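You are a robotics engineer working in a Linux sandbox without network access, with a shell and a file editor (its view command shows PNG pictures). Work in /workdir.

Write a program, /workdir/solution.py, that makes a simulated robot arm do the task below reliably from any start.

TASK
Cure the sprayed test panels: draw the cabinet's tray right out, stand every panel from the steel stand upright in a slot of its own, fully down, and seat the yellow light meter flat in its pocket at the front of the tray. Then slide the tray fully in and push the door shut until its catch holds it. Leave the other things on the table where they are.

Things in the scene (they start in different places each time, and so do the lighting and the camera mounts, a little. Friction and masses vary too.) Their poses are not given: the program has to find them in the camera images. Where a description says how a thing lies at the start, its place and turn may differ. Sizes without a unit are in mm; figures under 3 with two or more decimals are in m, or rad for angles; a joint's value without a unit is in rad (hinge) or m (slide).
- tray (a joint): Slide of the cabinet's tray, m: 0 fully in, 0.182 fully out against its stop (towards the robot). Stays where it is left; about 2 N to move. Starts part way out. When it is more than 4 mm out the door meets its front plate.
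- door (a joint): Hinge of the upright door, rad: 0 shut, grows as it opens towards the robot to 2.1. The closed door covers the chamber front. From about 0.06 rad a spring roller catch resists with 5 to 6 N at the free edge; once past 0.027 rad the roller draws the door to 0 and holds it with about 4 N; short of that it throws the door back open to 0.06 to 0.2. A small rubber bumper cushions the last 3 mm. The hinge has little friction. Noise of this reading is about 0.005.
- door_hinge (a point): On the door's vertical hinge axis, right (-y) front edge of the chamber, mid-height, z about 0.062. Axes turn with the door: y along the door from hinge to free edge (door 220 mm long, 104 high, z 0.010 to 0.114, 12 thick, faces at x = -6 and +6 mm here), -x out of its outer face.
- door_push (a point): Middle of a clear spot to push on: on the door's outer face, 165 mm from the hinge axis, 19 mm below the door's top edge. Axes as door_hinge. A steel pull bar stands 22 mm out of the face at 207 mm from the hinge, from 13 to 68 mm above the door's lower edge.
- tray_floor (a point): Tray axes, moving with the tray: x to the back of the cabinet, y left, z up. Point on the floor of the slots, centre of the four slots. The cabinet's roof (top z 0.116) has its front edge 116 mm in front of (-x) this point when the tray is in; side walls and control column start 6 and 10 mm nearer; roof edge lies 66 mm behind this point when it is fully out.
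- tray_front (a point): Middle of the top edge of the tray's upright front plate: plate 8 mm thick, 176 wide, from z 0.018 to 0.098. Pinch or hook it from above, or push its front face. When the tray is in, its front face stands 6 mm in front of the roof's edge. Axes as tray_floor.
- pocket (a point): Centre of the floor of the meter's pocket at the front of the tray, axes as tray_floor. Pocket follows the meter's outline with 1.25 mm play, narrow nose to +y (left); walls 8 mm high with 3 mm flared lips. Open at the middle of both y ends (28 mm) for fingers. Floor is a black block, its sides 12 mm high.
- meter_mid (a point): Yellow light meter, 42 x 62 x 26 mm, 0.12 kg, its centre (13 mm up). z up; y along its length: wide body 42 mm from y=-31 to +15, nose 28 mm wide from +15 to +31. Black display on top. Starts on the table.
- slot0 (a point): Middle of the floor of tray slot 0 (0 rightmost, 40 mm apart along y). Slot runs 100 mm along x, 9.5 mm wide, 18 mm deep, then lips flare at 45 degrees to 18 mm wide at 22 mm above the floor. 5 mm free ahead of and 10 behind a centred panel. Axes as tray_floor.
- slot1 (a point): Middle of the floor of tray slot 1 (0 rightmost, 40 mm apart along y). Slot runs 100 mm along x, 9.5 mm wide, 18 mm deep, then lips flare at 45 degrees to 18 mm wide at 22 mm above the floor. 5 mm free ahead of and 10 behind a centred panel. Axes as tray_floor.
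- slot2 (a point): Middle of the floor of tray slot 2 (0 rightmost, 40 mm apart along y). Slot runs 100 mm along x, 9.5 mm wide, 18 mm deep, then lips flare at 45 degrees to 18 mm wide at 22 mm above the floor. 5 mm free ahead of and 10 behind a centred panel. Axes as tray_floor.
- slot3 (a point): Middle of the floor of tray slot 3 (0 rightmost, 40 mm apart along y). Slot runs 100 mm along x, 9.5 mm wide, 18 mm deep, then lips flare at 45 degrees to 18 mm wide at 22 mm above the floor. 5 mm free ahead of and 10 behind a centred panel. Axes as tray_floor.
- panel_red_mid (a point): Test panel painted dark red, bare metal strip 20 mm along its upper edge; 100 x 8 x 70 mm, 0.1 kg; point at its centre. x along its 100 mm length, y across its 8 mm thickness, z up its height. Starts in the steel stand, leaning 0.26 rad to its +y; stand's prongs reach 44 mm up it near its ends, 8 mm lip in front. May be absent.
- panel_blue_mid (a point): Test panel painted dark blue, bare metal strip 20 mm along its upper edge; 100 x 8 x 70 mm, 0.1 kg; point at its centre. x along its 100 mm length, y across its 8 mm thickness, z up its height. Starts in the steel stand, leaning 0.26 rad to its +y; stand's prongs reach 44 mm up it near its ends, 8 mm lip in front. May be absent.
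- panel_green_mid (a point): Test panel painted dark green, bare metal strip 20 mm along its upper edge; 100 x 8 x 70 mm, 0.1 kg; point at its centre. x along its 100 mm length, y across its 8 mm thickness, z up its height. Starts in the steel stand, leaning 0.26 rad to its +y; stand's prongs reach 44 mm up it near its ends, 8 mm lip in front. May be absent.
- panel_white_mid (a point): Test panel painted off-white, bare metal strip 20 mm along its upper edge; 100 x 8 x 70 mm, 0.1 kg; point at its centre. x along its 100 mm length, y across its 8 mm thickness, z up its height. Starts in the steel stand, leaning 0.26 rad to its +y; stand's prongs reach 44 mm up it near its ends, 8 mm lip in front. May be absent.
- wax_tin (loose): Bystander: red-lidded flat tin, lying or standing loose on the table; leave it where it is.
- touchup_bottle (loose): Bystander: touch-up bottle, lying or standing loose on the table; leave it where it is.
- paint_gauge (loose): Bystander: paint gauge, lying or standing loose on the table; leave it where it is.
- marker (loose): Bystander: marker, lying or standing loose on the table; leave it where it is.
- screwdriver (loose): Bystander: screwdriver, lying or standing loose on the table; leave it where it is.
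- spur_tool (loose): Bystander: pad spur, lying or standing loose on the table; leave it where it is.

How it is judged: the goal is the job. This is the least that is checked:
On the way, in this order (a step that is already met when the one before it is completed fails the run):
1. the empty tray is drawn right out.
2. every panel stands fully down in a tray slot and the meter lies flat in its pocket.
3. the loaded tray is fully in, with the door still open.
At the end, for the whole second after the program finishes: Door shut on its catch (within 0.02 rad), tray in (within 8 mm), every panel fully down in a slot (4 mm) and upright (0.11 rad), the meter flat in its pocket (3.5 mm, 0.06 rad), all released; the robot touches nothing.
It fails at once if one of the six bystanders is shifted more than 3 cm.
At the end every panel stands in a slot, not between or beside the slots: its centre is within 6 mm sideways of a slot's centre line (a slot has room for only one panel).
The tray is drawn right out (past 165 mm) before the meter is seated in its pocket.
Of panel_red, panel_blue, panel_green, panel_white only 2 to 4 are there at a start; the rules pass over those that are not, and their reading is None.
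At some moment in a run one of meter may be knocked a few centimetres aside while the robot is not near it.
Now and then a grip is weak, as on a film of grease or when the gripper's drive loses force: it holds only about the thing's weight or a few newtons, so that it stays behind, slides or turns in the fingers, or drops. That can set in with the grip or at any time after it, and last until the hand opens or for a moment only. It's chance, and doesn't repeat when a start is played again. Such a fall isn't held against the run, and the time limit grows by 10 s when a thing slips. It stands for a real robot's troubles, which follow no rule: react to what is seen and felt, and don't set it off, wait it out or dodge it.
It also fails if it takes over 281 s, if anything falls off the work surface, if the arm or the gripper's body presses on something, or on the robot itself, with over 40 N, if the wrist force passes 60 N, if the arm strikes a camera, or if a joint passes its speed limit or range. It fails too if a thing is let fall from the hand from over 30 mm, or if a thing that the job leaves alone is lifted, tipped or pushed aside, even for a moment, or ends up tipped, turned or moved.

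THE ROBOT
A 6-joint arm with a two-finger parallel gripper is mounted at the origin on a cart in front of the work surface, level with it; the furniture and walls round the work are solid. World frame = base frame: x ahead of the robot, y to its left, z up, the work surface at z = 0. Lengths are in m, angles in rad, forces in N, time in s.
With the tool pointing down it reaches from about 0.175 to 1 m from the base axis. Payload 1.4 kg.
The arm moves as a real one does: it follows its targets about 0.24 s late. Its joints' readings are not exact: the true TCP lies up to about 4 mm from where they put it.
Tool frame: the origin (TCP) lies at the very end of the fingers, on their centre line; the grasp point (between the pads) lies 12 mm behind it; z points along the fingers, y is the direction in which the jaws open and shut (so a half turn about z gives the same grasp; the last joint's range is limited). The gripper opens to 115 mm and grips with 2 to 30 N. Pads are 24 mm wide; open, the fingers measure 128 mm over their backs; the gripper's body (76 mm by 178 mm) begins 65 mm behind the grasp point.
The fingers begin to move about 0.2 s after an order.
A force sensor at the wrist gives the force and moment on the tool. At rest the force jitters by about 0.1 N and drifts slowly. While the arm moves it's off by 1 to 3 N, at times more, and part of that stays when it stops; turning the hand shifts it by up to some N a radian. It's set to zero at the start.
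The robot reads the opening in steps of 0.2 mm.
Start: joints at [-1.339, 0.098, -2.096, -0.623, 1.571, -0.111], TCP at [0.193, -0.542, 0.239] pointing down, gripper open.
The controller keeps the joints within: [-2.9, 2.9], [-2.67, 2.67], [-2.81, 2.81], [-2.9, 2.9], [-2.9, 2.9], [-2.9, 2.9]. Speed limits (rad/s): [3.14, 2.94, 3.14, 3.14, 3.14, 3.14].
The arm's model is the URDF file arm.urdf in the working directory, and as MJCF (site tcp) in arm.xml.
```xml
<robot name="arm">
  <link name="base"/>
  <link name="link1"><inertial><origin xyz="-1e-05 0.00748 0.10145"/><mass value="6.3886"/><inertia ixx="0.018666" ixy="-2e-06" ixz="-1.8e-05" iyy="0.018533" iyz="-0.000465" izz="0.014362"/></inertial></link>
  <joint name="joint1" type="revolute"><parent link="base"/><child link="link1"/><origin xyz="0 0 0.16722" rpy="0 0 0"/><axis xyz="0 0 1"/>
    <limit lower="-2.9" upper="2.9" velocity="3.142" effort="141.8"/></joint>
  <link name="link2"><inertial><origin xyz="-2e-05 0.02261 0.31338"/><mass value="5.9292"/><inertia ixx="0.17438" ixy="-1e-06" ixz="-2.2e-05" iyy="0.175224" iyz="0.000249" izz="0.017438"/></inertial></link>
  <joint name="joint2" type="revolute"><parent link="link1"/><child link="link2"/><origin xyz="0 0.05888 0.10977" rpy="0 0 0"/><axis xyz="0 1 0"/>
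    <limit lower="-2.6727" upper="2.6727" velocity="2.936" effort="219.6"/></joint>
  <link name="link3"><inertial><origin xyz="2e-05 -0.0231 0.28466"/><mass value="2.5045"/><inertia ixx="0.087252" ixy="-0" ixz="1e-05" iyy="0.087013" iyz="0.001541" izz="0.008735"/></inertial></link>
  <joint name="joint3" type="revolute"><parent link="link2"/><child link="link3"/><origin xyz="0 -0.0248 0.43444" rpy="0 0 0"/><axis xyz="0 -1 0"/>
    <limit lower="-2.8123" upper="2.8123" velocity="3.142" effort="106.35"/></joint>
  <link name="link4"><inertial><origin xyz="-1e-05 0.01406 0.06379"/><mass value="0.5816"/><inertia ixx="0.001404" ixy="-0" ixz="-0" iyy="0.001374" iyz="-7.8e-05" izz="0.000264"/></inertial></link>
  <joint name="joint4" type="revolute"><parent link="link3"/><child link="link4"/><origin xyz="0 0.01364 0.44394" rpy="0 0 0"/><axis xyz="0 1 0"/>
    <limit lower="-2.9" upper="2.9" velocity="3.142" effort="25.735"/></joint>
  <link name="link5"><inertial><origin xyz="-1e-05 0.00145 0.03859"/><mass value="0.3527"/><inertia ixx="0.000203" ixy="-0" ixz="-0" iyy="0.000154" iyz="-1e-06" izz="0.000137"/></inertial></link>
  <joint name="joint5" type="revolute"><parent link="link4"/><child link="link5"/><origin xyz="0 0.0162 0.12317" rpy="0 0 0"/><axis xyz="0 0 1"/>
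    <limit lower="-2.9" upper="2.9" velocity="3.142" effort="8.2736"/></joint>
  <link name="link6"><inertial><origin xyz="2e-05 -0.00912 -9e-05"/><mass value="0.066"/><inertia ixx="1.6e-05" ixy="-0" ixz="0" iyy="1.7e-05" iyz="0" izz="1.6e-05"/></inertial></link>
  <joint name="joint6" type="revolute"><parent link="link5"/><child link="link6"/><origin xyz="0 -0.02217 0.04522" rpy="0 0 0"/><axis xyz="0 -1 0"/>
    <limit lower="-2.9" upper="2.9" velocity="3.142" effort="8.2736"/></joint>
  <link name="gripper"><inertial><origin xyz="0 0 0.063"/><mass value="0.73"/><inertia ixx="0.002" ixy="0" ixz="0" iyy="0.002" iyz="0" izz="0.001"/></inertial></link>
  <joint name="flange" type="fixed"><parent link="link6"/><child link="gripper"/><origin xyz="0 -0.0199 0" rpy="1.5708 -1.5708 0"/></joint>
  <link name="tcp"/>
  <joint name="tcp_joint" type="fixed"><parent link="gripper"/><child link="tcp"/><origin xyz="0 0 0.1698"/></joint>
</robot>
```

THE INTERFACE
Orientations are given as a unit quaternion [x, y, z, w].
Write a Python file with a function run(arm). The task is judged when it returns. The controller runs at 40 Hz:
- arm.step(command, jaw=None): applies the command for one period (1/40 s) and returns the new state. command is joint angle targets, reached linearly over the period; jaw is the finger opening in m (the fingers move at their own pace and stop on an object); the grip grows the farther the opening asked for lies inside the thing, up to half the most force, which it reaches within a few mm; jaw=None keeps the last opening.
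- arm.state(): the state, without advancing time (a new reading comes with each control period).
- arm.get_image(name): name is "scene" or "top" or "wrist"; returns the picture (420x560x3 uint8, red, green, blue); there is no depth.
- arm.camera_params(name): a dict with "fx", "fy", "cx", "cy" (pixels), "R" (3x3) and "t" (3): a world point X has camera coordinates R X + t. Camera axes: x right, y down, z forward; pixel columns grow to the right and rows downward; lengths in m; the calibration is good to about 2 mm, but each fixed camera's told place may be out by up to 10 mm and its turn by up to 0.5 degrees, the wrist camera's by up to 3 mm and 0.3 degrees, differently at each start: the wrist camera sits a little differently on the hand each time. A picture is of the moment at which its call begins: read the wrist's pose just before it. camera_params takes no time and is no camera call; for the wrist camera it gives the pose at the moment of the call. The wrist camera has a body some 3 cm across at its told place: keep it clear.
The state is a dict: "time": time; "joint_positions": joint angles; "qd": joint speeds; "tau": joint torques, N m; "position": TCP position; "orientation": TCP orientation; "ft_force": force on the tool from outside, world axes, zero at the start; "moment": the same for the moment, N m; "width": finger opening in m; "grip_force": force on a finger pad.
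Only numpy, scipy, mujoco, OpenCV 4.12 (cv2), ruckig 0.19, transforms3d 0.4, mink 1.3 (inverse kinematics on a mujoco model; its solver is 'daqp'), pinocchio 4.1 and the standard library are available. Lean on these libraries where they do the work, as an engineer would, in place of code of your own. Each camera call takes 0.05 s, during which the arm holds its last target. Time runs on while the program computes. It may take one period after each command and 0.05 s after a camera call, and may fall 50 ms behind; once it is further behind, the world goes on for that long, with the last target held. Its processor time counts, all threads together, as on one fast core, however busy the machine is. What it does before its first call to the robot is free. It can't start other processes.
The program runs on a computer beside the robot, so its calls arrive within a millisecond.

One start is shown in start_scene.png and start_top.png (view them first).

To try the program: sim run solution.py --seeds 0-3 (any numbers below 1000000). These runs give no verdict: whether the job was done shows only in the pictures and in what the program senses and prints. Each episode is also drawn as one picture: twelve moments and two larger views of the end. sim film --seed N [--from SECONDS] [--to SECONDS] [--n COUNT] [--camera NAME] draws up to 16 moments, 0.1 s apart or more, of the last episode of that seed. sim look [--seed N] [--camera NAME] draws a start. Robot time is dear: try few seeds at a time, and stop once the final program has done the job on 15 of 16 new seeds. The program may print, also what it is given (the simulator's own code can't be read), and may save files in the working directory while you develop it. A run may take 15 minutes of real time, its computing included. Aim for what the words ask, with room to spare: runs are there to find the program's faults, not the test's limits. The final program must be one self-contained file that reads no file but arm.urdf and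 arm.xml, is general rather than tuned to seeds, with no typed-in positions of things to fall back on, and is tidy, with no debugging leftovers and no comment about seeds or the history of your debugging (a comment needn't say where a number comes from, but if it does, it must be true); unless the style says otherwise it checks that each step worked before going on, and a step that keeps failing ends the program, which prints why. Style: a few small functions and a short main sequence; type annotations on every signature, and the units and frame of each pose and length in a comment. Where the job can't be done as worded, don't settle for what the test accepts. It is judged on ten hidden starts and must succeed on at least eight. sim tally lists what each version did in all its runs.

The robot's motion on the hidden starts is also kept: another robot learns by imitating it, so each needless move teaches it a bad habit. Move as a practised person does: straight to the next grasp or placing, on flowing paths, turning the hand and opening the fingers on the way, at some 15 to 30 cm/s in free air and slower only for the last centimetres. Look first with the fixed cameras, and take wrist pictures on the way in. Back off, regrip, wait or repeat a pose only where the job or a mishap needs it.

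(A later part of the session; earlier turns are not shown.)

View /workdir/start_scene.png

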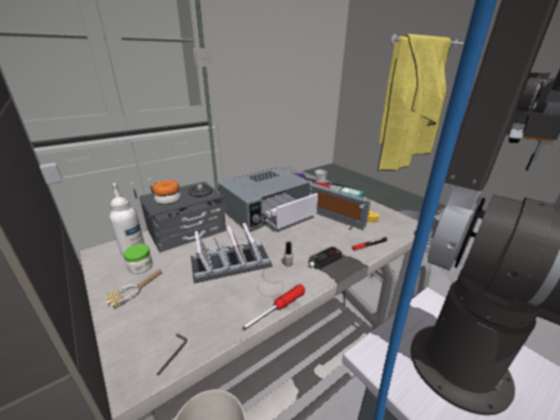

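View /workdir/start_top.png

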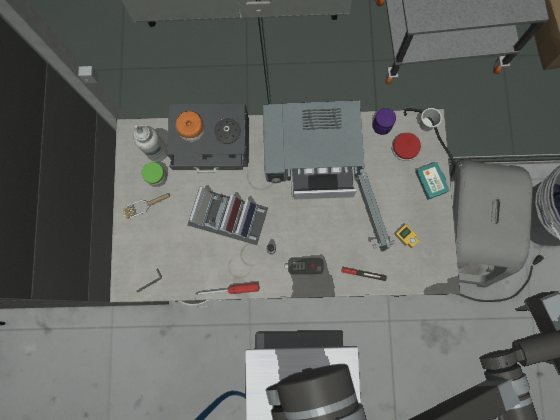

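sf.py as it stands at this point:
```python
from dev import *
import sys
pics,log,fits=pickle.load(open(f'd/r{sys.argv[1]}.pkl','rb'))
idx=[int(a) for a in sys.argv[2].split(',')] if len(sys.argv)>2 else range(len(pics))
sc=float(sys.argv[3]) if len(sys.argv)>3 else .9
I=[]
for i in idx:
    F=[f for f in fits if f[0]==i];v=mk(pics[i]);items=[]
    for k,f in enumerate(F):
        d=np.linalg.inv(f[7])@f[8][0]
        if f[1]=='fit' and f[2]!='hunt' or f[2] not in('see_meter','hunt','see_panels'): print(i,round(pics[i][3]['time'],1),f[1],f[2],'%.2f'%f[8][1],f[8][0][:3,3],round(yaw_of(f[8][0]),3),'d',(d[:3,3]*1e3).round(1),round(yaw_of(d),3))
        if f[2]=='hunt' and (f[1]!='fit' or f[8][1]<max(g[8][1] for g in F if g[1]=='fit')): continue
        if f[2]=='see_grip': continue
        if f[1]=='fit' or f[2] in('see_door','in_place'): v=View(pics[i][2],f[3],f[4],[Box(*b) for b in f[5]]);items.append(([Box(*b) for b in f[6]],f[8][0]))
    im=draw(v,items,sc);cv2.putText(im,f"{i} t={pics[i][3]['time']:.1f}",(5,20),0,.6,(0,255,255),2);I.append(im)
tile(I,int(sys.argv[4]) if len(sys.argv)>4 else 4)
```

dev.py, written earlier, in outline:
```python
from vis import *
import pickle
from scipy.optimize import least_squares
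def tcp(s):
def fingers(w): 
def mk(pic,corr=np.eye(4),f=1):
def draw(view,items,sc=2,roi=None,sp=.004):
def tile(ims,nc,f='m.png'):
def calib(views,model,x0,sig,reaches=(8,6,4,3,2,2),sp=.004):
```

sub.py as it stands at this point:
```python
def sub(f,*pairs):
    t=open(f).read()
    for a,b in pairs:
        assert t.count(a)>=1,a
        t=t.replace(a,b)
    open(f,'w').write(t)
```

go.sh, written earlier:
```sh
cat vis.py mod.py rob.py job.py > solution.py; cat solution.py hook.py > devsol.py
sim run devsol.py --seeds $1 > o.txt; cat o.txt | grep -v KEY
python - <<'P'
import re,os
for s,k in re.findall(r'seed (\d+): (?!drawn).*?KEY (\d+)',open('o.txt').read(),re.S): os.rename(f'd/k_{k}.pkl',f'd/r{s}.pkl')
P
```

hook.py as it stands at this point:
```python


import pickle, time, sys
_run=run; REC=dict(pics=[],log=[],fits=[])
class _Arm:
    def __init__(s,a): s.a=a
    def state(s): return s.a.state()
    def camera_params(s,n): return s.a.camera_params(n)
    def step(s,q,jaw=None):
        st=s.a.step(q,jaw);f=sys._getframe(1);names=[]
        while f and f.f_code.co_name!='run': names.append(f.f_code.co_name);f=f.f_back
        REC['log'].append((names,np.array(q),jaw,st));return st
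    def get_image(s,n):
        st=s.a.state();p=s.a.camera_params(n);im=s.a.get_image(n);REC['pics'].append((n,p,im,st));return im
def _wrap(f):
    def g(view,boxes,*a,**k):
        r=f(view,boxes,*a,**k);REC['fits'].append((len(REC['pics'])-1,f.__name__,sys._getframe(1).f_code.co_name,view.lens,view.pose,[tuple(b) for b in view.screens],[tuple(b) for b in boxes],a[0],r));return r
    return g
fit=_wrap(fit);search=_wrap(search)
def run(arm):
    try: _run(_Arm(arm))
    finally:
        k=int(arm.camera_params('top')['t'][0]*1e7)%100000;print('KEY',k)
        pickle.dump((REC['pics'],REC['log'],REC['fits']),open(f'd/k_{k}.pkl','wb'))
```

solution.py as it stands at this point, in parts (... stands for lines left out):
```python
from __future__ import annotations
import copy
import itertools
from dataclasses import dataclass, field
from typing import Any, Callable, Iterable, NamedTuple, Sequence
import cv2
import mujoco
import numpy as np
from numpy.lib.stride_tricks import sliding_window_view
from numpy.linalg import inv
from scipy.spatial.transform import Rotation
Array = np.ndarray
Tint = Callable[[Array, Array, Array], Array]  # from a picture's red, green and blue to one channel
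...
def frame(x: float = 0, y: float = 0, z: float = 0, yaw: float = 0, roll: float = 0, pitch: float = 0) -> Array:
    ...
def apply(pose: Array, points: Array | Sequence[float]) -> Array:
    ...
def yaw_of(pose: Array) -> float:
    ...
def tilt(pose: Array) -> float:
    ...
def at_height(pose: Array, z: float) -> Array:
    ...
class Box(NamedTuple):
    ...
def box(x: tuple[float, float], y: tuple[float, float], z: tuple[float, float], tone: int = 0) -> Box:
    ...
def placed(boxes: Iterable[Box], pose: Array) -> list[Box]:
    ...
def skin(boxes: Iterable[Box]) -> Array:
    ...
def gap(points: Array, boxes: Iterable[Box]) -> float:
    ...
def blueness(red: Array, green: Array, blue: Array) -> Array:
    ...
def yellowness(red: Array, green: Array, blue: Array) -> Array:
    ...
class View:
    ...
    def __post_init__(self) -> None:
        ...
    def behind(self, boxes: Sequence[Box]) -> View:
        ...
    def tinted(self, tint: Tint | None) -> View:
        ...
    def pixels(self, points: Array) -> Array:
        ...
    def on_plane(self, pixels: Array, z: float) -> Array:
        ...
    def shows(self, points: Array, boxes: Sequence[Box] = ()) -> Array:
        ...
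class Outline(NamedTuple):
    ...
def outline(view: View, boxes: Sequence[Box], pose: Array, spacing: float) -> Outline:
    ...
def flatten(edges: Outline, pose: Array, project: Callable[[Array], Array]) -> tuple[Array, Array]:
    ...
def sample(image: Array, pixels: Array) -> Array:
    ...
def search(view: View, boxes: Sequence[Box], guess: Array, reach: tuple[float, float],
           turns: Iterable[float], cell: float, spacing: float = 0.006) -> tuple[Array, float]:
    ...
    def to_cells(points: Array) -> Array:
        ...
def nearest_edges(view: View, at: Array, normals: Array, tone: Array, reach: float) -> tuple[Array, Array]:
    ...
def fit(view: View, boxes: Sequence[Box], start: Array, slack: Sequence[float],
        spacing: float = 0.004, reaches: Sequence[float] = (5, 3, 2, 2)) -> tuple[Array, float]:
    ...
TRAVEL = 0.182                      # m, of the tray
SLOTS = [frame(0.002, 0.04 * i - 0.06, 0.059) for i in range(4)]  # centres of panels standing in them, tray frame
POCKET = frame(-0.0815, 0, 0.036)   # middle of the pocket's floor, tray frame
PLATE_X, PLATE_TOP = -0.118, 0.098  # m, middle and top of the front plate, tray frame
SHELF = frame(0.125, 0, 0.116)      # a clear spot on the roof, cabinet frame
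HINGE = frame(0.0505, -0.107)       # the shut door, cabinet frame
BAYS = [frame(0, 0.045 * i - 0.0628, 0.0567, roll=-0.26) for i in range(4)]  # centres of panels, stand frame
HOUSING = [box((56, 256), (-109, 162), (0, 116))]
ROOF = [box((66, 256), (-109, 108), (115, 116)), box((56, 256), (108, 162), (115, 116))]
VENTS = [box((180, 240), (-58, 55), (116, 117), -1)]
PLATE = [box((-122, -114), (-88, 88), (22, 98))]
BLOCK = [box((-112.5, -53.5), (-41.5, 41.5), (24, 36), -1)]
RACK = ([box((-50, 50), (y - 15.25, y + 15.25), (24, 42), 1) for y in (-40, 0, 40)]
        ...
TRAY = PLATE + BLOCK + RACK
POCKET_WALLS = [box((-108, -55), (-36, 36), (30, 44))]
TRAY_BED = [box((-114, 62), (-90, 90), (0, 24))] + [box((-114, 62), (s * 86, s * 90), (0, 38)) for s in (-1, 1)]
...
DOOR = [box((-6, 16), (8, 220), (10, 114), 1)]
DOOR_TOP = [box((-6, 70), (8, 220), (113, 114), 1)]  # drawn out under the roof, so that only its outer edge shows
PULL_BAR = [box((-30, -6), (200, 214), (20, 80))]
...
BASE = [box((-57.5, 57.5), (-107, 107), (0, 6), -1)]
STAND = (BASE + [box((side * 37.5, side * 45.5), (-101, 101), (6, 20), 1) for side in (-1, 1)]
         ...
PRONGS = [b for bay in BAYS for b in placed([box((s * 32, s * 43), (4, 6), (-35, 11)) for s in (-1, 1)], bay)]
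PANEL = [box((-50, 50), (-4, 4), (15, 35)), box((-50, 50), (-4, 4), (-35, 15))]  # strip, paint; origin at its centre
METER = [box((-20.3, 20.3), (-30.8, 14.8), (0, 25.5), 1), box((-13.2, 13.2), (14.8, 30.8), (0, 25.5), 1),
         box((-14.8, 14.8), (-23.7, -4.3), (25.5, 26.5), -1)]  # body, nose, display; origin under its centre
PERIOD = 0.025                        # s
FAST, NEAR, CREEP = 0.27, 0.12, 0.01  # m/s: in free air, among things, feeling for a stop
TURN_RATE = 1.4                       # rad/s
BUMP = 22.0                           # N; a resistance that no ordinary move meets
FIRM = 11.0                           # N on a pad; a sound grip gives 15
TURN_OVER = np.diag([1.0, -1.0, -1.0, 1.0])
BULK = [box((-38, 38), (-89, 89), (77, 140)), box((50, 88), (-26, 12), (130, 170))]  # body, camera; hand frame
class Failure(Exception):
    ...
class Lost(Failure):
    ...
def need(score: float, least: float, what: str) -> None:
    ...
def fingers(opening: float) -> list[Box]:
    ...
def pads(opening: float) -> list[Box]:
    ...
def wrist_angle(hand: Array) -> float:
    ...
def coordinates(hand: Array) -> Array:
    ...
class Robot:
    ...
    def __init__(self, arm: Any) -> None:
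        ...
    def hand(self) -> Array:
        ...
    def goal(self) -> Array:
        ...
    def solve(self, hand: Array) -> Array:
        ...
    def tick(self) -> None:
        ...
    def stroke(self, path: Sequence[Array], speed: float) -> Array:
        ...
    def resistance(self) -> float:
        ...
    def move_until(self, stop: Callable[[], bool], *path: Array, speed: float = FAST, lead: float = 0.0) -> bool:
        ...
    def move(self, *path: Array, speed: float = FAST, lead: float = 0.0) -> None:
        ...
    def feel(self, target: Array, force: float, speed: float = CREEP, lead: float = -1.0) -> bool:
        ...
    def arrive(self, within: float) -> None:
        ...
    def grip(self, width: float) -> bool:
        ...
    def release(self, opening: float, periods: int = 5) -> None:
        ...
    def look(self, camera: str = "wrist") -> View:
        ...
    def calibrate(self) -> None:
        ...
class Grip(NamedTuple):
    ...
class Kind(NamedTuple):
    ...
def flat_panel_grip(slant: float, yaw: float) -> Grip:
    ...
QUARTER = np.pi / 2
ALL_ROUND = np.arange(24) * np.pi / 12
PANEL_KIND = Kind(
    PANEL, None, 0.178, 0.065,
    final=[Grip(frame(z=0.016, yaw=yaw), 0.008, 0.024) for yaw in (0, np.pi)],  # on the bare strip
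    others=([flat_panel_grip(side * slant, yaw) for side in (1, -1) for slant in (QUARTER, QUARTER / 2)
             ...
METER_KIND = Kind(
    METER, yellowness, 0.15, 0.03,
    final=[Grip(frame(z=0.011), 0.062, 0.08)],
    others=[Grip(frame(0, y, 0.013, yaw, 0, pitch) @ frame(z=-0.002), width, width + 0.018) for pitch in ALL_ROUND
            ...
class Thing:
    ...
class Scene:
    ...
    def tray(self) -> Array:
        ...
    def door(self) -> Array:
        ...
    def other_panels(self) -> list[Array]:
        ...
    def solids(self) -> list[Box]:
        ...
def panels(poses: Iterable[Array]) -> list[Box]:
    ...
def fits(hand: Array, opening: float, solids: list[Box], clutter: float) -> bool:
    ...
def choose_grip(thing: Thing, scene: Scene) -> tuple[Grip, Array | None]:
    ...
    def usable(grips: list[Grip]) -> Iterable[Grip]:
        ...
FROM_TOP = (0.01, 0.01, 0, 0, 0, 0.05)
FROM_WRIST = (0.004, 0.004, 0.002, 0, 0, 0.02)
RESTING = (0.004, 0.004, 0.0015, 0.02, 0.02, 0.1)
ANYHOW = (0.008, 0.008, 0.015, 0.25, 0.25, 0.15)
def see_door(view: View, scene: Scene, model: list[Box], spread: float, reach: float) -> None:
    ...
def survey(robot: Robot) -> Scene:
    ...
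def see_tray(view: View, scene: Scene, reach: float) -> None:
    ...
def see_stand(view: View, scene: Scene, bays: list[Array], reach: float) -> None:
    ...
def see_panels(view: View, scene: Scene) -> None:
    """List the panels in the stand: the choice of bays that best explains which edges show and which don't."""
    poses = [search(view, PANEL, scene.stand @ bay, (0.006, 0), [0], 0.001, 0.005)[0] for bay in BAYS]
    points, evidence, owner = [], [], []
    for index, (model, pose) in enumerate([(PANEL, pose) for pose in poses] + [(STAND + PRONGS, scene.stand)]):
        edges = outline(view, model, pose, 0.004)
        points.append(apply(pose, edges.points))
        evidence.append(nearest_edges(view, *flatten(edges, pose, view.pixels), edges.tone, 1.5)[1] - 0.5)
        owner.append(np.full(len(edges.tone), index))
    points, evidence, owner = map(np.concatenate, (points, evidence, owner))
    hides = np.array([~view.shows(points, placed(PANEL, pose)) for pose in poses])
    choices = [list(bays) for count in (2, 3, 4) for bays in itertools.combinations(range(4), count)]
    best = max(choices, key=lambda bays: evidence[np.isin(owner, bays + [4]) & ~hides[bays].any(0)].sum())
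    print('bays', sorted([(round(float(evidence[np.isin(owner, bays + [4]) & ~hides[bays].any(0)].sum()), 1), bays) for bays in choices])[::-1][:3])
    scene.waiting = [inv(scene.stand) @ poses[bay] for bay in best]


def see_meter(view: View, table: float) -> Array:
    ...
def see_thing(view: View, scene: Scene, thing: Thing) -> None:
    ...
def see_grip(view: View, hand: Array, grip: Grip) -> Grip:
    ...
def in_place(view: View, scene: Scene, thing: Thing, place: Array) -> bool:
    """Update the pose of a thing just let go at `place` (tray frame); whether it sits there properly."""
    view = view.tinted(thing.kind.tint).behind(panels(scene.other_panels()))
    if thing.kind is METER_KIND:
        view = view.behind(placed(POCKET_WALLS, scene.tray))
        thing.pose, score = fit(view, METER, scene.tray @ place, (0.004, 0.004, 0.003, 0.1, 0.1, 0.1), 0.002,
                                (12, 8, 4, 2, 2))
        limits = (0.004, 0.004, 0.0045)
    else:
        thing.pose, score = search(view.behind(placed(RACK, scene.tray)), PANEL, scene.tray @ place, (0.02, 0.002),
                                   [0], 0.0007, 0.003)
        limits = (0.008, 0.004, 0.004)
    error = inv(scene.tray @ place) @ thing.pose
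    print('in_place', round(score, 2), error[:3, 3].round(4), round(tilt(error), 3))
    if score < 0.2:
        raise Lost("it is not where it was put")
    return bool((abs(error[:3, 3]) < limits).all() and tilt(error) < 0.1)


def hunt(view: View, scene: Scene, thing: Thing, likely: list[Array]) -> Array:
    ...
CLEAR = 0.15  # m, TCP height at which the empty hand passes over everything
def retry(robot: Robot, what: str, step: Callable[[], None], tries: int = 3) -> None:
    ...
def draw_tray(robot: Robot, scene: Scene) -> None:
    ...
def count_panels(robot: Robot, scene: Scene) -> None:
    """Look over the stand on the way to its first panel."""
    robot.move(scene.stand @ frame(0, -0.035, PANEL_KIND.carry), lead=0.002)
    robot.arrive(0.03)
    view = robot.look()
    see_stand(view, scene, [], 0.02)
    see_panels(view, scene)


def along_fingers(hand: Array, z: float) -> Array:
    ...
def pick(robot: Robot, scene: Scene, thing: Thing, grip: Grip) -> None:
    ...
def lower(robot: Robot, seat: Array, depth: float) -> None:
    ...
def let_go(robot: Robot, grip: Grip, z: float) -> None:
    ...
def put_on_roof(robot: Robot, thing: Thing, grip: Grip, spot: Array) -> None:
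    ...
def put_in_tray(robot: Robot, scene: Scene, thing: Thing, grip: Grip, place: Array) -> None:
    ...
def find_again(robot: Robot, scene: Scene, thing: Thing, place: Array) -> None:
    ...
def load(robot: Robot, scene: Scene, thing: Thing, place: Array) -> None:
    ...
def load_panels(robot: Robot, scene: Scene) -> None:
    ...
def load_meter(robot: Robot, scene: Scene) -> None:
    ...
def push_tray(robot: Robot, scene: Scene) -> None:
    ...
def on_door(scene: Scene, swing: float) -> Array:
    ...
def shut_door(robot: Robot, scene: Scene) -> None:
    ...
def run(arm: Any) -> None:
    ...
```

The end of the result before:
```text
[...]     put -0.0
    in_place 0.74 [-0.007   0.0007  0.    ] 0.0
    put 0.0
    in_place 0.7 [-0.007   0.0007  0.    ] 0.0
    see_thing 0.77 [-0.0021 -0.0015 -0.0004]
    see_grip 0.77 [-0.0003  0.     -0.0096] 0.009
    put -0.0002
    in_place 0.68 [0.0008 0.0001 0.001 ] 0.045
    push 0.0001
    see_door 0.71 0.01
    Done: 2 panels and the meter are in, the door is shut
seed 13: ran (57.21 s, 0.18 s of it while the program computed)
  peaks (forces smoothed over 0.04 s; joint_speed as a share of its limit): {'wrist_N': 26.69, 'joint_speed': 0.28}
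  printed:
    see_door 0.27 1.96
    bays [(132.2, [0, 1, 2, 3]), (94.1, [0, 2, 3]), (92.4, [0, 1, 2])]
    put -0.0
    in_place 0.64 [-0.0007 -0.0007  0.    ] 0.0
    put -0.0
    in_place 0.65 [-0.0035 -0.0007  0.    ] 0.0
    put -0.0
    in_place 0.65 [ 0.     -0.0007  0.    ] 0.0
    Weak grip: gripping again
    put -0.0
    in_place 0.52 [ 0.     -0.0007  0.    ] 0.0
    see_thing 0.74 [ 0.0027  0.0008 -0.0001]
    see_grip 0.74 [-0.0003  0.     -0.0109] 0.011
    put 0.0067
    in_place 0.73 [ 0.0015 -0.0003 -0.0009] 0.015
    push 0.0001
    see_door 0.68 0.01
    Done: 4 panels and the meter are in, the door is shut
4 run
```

```bash
cd /workdir; python sf.py 11 3,4,5,6,7,9,12,13 0.9 4
```

View /workdir/m.png

```text
3 7.6 search see_stand 0.38 [0.4439 0.1707 0.    ] 0.01 d [-0.   2.4  0. ] 0.0
3 7.6 fit see_stand 0.32 [0.4425 0.1707 0.0004] 0.016 d [-1.4  0.1  0.4] 0.006
4 8.4 search see_stand 0.66 [0.4437 0.1695 0.0004] 0.016 d [ 1.2 -1.2  0. ] 0.0
4 8.4 fit see_stand 0.60 [ 0.4432  0.1693 -0.0005] 0.008 d [-0.5 -0.2 -0.9] -0.008
5 11.8 search see_tray 0.77 [ 0.5796 -0.0831 -0.0011] -0.053 d [-1.2 -2.4  0. ] -0.0
5 11.8 fit see_tray 0.72 [ 0.5788 -0.0833 -0.0022] -0.049 d [-0.8 -0.3 -1.1] 0.004
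5 11.8 search see_tray 0.69 [ 0.5788 -0.0833 -0.0022] -0.049 d [ 0. -0.  0.] -0.0
6 13.9 search in_place 0.74 [ 0.5749 -0.0624  0.0568] -0.049 d [-7.   0.7  0. ] -0.0
7 15.7 search see_stand 0.68 [ 0.4432  0.1705 -0.0005] 0.002 d [0.  1.2 0. ] -0.006
7 15.7 fit see_stand 0.66 [ 0.4427  0.1704 -0.0008] 0.007 d [-0.5 -0.1 -0.3] 0.005
9 21.4 search in_place 0.70 [ 0.5768 -0.0224  0.0564] -0.051 d [-7.   0.7  0. ] -0.0
12 27.4 fit see_grip 0.77 [-0.0003  0.     -0.0096] 0.0 d [-0.3  0.   1.4] 0.0
12 27.4 fit see_grip 0.77 [-0.0004  0.     -0.0096] 0.0 d [-0.4  0.   1.4] 0.0
12 27.4 search see_tray 0.78 [ 0.5775 -0.0832 -0.0026] -0.051 d [-1.2  0.   0. ] -0.0
12 27.4 fit see_tray 0.67 [ 0.5789 -0.0831 -0.0013] -0.048 d [1.4 0.2 1.3] 0.002
12 27.4 search see_tray 0.00 [ 0.5789 -0.0831 -0.0013] -0.048 d [0. 0. 0.] 0.0
13 29.8 fit in_place 0.68 [ 0.4983 -0.0791  0.0357] -0.043 d [0.8 0.1 1. ] 0.005
```

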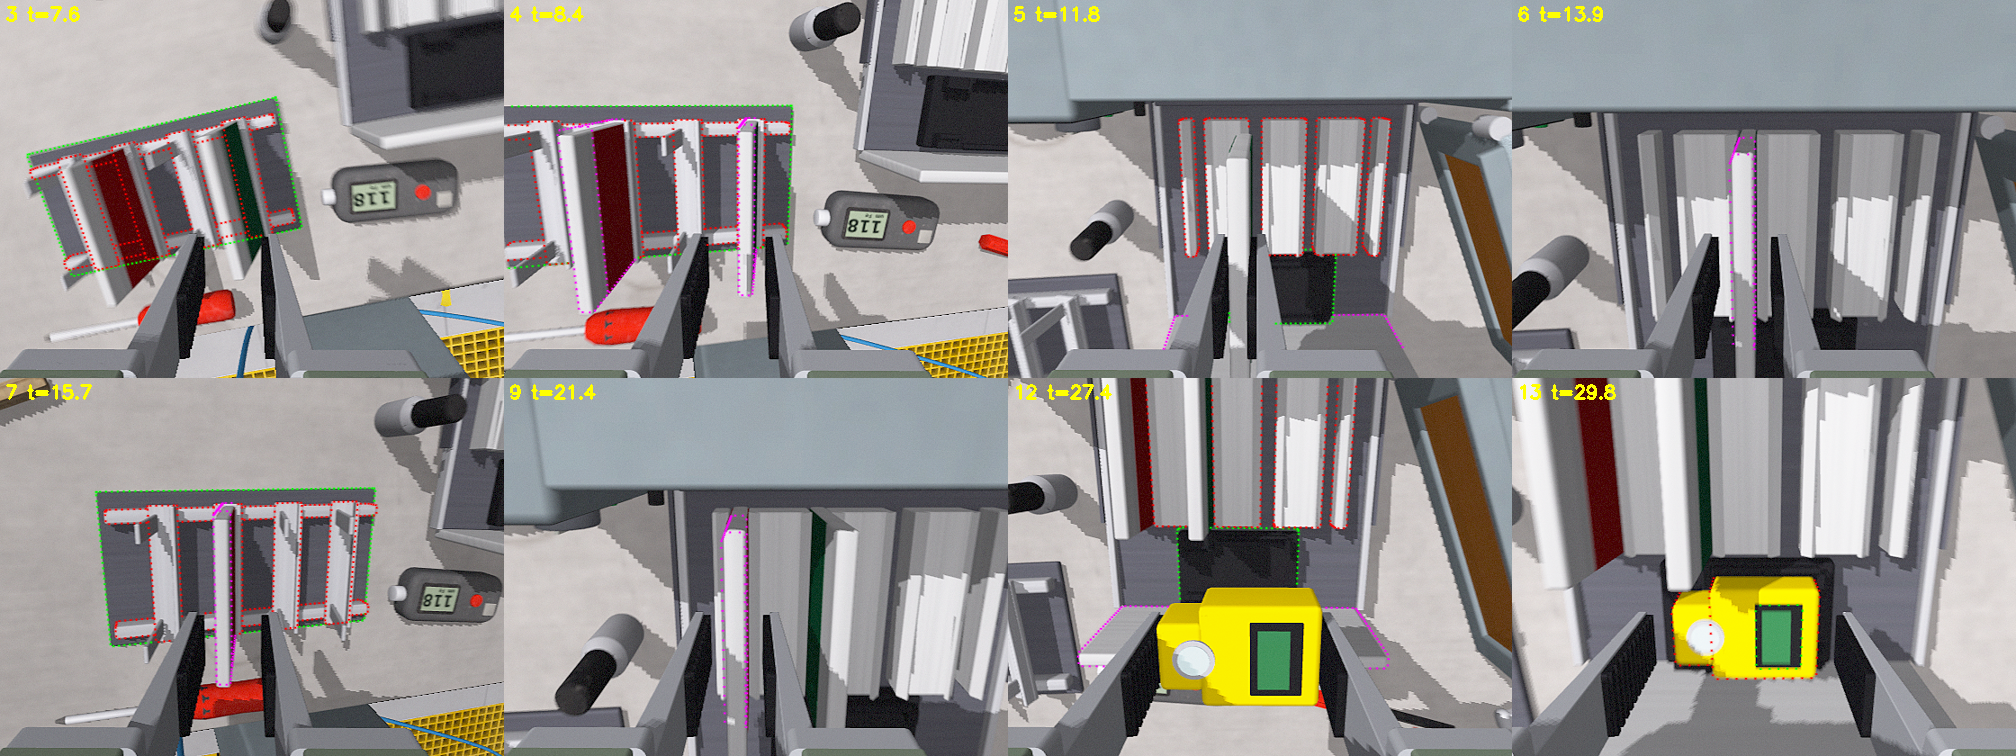

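```bash
cd /workdir; cat > t5.py <<'E'
from solution import *
from dev import draw,tile,tcp,pickle
np.set_printoptions(precision=1,suppress=True,linewidth=200)
truth={0:[0,3],1:[1,2,3],2:[0,2,3],3:[0,1,3],4:[0,1,2,3],5:[0,1],6:[0,1,3],7:[0,1,2,3],8:[1,2],9:[0,1,2],10:[1,2,3],11:[0,2],12:[0,1,2,3],13:[0,1,2,3]}
TOP=[box((-50,50),(-4,4),(34,35),1)]
def margin(view,stand,tr,base,reach,model,edge=False):
    poses=[search(view,PANEL,stand@b,(.006,0),[0],.001,.005)[0] for b in BAYS]
    P,E,O=[],[],[]
    for i,(m,p) in enumerate([(model,p) for p in poses]+[(STAND+PRONGS,stand)]):
        e=outline(view,m,p,.004);P.append(apply(p,e.points));E.append(nearest_edges(view,*flatten(e,p,view.pixels),e.tone,reach)[1]-base);O.append(np.full(len(e.tone),i))
    P,E,O=map(np.concatenate,(P,E,O));h=np.array([~view.shows(P,placed(PANEL,p)) for p in poses])
    S=lambda b:E[np.isin(O,b+[4])&~h[b].any(0)].sum()
    return [S(tr)-S(sorted(set(tr)^{k})) for k in range(4)]
for cfg in[(.5,1.5,PANEL),(.4,1.5,PANEL),(.6,1.5,PANEL),(.5,1,PANEL),(.5,1.5,PANEL+TOP),(.4,1,PANEL+TOP)]:
  A=[];B=[]
  for sd,tr in truth.items():
    pics,log,fits=pickle.load(open(f'd/r{sd}.pkl','rb'))
    f=[f for f in fits if f[2]=='see_stand' and f[1]=='fit'][0];v=View(pics[f[0]][2],f[3],f[4],[Box(*b) for b in f[5]])
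    m=margin(v,f[8][0],tr,*cfg);A+=[m[k] for k in tr];B+=[m[k] for k in range(4) if k not in tr]
  print(cfg[:2],len(cfg[2]),'present',np.sort(A)[:6],'absent',np.sort(B)[:8])
for sd in truth:
    pics,log,fits=pickle.load(open(f'd/r{sd}.pkl','rb'));out=[]
    F=[f for f in fits if f[2]=='see_tray' and f[1]=='fit'][1:1+len(truth[sd])]
    for f,slot in zip(F,SLOTS[-len(truth[sd]):]):
        k=f[0];H=tcp(pics[k][3])@TURN_OVER;H2=tcp(pics[k+1][3])@TURN_OVER
        v=View(pics[k+1][2],f[3],H2@inv(H)@f[4],placed(fingers(pics[k+1][3]['width']),H2)+placed(RACK,f[8][0]));g=f[8][0]@slot
        p,s=search(v,PANEL+TOP,g,(.02,.002),[0],.0007,.003)
        tip=[box((30,50),(-4,4),(34,35),1)];p2,s2=search(v.behind(placed([box((-50,31),(-6,6),(35,36))],g)),tip,g,(.015,.002),[0],.0006,.001)
        out.append('%.1f %.2f / %.1f %.2f'%((inv(g)@p)[0,3]*1e3,s,(inv(g)@p2)[0,3]*1e3,s2))
    print(sd,'   '.join(out))
E
python t5.py
```

```text
(0.5, 1.5) 2 present [27.4 28.  33.5 33.9 34.6 34.9] absent [ 6.1 11.2 14.8 17.4 18.7 19.5 23.7 31.6]
(0.4, 1.5) 2 present [26.3 26.3 31.  31.9 31.9 32.9] absent [ 9.1  9.4 13.1 15.3 20.1 23.5 25.  32.6]
(0.6, 1.5) 2 present [28.5 29.7 32.9 34.7 35.9 36. ] absent [ 3.1 13.  15.5 16.5 17.3 19.5 22.4 27.4]
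(0.5, 1) 2 present [26.8 32.2 34.1 34.4 35.3 35.8] absent [ 6.9 12.1 18.1 19.  19.2 19.7 25.4 28.7]
(0.5, 1.5) 3 present [14.6 28.1 30.1 31.1 33.6 37.8] absent [ 0.7 17.3 19.7 27.1 29.4 30.5 34.8 45.6]
(0.4, 1) 3 present [14.1 24.7 28.8 36.  36.1 40.1] absent [ 0.9 17.2 18.8 24.3 26.1 30.1 33.7 42.9]
0 0.0 0.68 / 0.0 0.74   1.4 0.64 / 1.8 0.68
1 -0.7 0.72 / -0.0 0.80   -1.4 0.60 / -1.2 0.68   -0.7 0.65 / -0.6 0.78
2 -1.4 0.69 / -1.2 0.64   -1.4 0.69 / -0.6 0.64   -0.7 0.67 / -1.2 0.67
3 0.0 0.68 / 0.0 0.67   0.7 0.70 / 0.0 0.68   -0.7 0.59 / -1.2 0.62
4 -2.8 0.71 / -15.0 0.57   1.4 0.70 / 1.2 0.57   -1.4 0.73 / -15.0 0.54   0.0 0.66 / -0.6 0.56
5 0.7 0.72 / 0.0 0.63   0.0 0.67 / -0.6 0.56
6 0.0 0.80 / 6.0 0.41   -1.4 0.74 / -1.2 0.38   0.0 0.76 / 5.4 0.37
7 0.0 0.48 / -0.6 0.68   0.7 0.73 / -0.0 0.80   0.0 0.72 / -0.6 0.78   0.7 0.67 / 0.0 0.74
8 -0.7 0.71 / -1.2 0.80   -1.4 0.66 / -1.8 0.79
9 0.0 0.69 / 0.0 0.41   -0.7 0.72 / 0.0 0.47   -4.2 0.64 / -1.2 0.39
10 0.0 0.74 / -0.6 0.76   -0.7 0.65 / -1.2 0.67   -0.7 0.70 / -1.2 0.77
11 -3.5 0.70 / -3.0 0.81   -2.8 0.66 / -3.0 0.80
12 -2.1 0.68 / -2.4 0.81   0.7 0.74 / 0.6 0.81   -0.7 0.73 / -0.6 0.79   -0.7 0.63 / -1.2 0.78
13 -2.8 0.56 / -2.4 0.50   -4.2 0.62 / 4.8 0.47   -1.4 0.67 / -0.6 0.50   -0.7 0.48 / -0.6 0.51
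```

```bash
cd /workdir; python - <<'E'
from sub import sub
sub('mod.py',("METER = [","PANEL_TOP = [box((-50, 50), (-4, 4), (34, 35), 1)]\nMETER = ["))
sub('job.py',("scene.tray)), PANEL, scene.tray @ place, (0.02, 0.002),\n                                   [0], 0.0007, 0.003)","scene.tray)), PANEL + PANEL_TOP, scene.tray @ place,\n                                   (0.02, 0.002), [0], 0.0007, 0.003)"),
("    best = max(choices, key=lambda bays: evidence[np.isin(owner, bays + [4]) & ~hides[bays].any(0)].sum())\n","    best = max(choices, key=lambda bays: evidence[np.isin(owner, bays + [4]) & ~hides[bays].any(0)].sum()\n               - 9 * len(bays))  # a panel also picks up some edges by chance\n"),
(".any(0)].sum()), 1), bays)",".any(0)].sum()) - 9 * len(bays), 1), bays)"),
("robot.arrive(0.03)","robot.arrive(0.018)"),("scene.stand @ frame(0, -0.035, PANEL_KIND.carry)","scene.stand @ frame(0, -0.04, PANEL_KIND.carry)"))
sub('hook.py',("    def __init__(s,a): s.a=a\n","""    def __init__(s,a): s.a=a;s.t0=None;s.n=0;s.rng=np.random.default_rng(int(abs(a.camera_params('top')['t'][0])*1e7)+DROP);s.done=set();s.at=None
    def spoil(s,jaw):
        st=s.a.state();f=sys._getframe(2);th=None
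        while f:
            if f.f_code.co_name=='load': th=f.f_locals['thing'];key=f.f_locals['place'].tobytes()
            f=f.f_back
        if not DROP or th is None: return jaw
        if jaw==0 and st['grip_force']>10 and key not in s.done and (DROP%2 or th.kind is METER_KIND):
            s.done.add(key);s.at=st['time']+s.rng.uniform(.5,2.3);s.w=st['width']
        if s.at and s.at<st['time']<s.at+.25 and jaw==0:
            if st['time']<s.at+.026: print('INJECT',round(st['time'],1),st['position'].round(3))
            return s.w+.003
        return jaw
"""),("st=s.a.step(q,jaw)","st=s.a.step(q,s.spoil(jaw))"))
sub('go.sh',("cat solution.py hook.py > devsol.py","(cat solution.py; echo \"DROP=${2:-0}\"; cat hook.py) > devsol.py"))
E
bash go.sh 14-17 1 | grep -v "drawn\|see_door\|see_grip"
```

```text
seed 14: ran (16.38 s, 1.31 s of it while the program computed)
  peaks (forces smoothed over 0.04 s; joint_speed as a share of its limit): {'wrist_N': 16.31, 'joint_speed': 0.25}
  printed:
    bays [(96.9, [0, 1, 2, 3]), (77.2, [0, 1, 2]), (68.9, [0, 2, 3])]
    INJECT 11.7 [ 0.556 -0.     0.178]
    Looking for it again: it slipped out of the fingers
    hunt 0.69 [ 0.582 -0.122  0.038] [ 0.03 -1.   -0.  ]
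    Loading a panel, try 1: there is no room to grasp it
    Loading a panel, try 2: there is no room to grasp it
    Stopped: Loading a panel keeps failing
seed 15: ran (16.04 s, 1.22 s of it while the program computed)
  peaks (forces smoothed over 0.04 s; joint_speed as a share of its limit): {'wrist_N': 17.05, 'joint_speed': 0.31}
  printed:
    bays [(55.1, [1, 2]), (34.0, [0, 1, 2]), (13.3, [1, 2, 3])]
    INJECT 11.5 [0.51  0.105 0.177]
    Looking for it again: it slipped out of the fingers
    hunt 0.71 [ 0.579 -0.124  0.037] [ 0.04 -0.88  0.48]
    Loading a panel, try 1: there is no room to grasp it
    Loading a panel, try 2: there is no room to grasp it
    Stopped: Loading a panel keeps failing
seed 16: ran (16.28 s, 1.21 s of it while the program computed)
  peaks (forces smoothed over 0.04 s; joint_speed as a share of its limit): {'wrist_N': 15.8, 'joint_speed': 0.28}
  printed:
    bays [(129.9, [0, 1, 2]), (95.9, [1, 2]), (84.6, [0, 1, 2, 3])]
    INJECT 11.6 [ 0.587 -0.087  0.166]
    Looking for it again: it slipped out of the fingers
    hunt 0.67 [ 0.58  -0.014  0.027] [-0.06  0.95 -0.29]
    Loading a panel, try 1: there is no room to grasp it
    Loading a panel, try 2: there is no room to grasp it
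    Stopped: Loading a panel keeps failing
seed 17: ran (15.09 s, 1.32 s of it while the program computed)
  peaks (forces smoothed over 0.04 s; joint_speed as a share of its limit): {'wrist_N': 17.26, 'joint_speed': 0.26}
  printed:
    bays [(125.3, [0, 1, 2, 3]), (97.9, [0, 1, 2]), (84.4, [1, 2, 3])]
    INJECT 10.5 [0.484 0.254 0.158]
    Looking for it again: it slipped out of the fingers
    hunt 0.7 [0.468 0.286 0.024] [-0.03  0.51  0.86]
    Loading a panel, try 1: there is no room to grasp it
    Loading a panel, try 2: there is no room to grasp it
    Stopped: Loading a panel keeps failing
4 run
```

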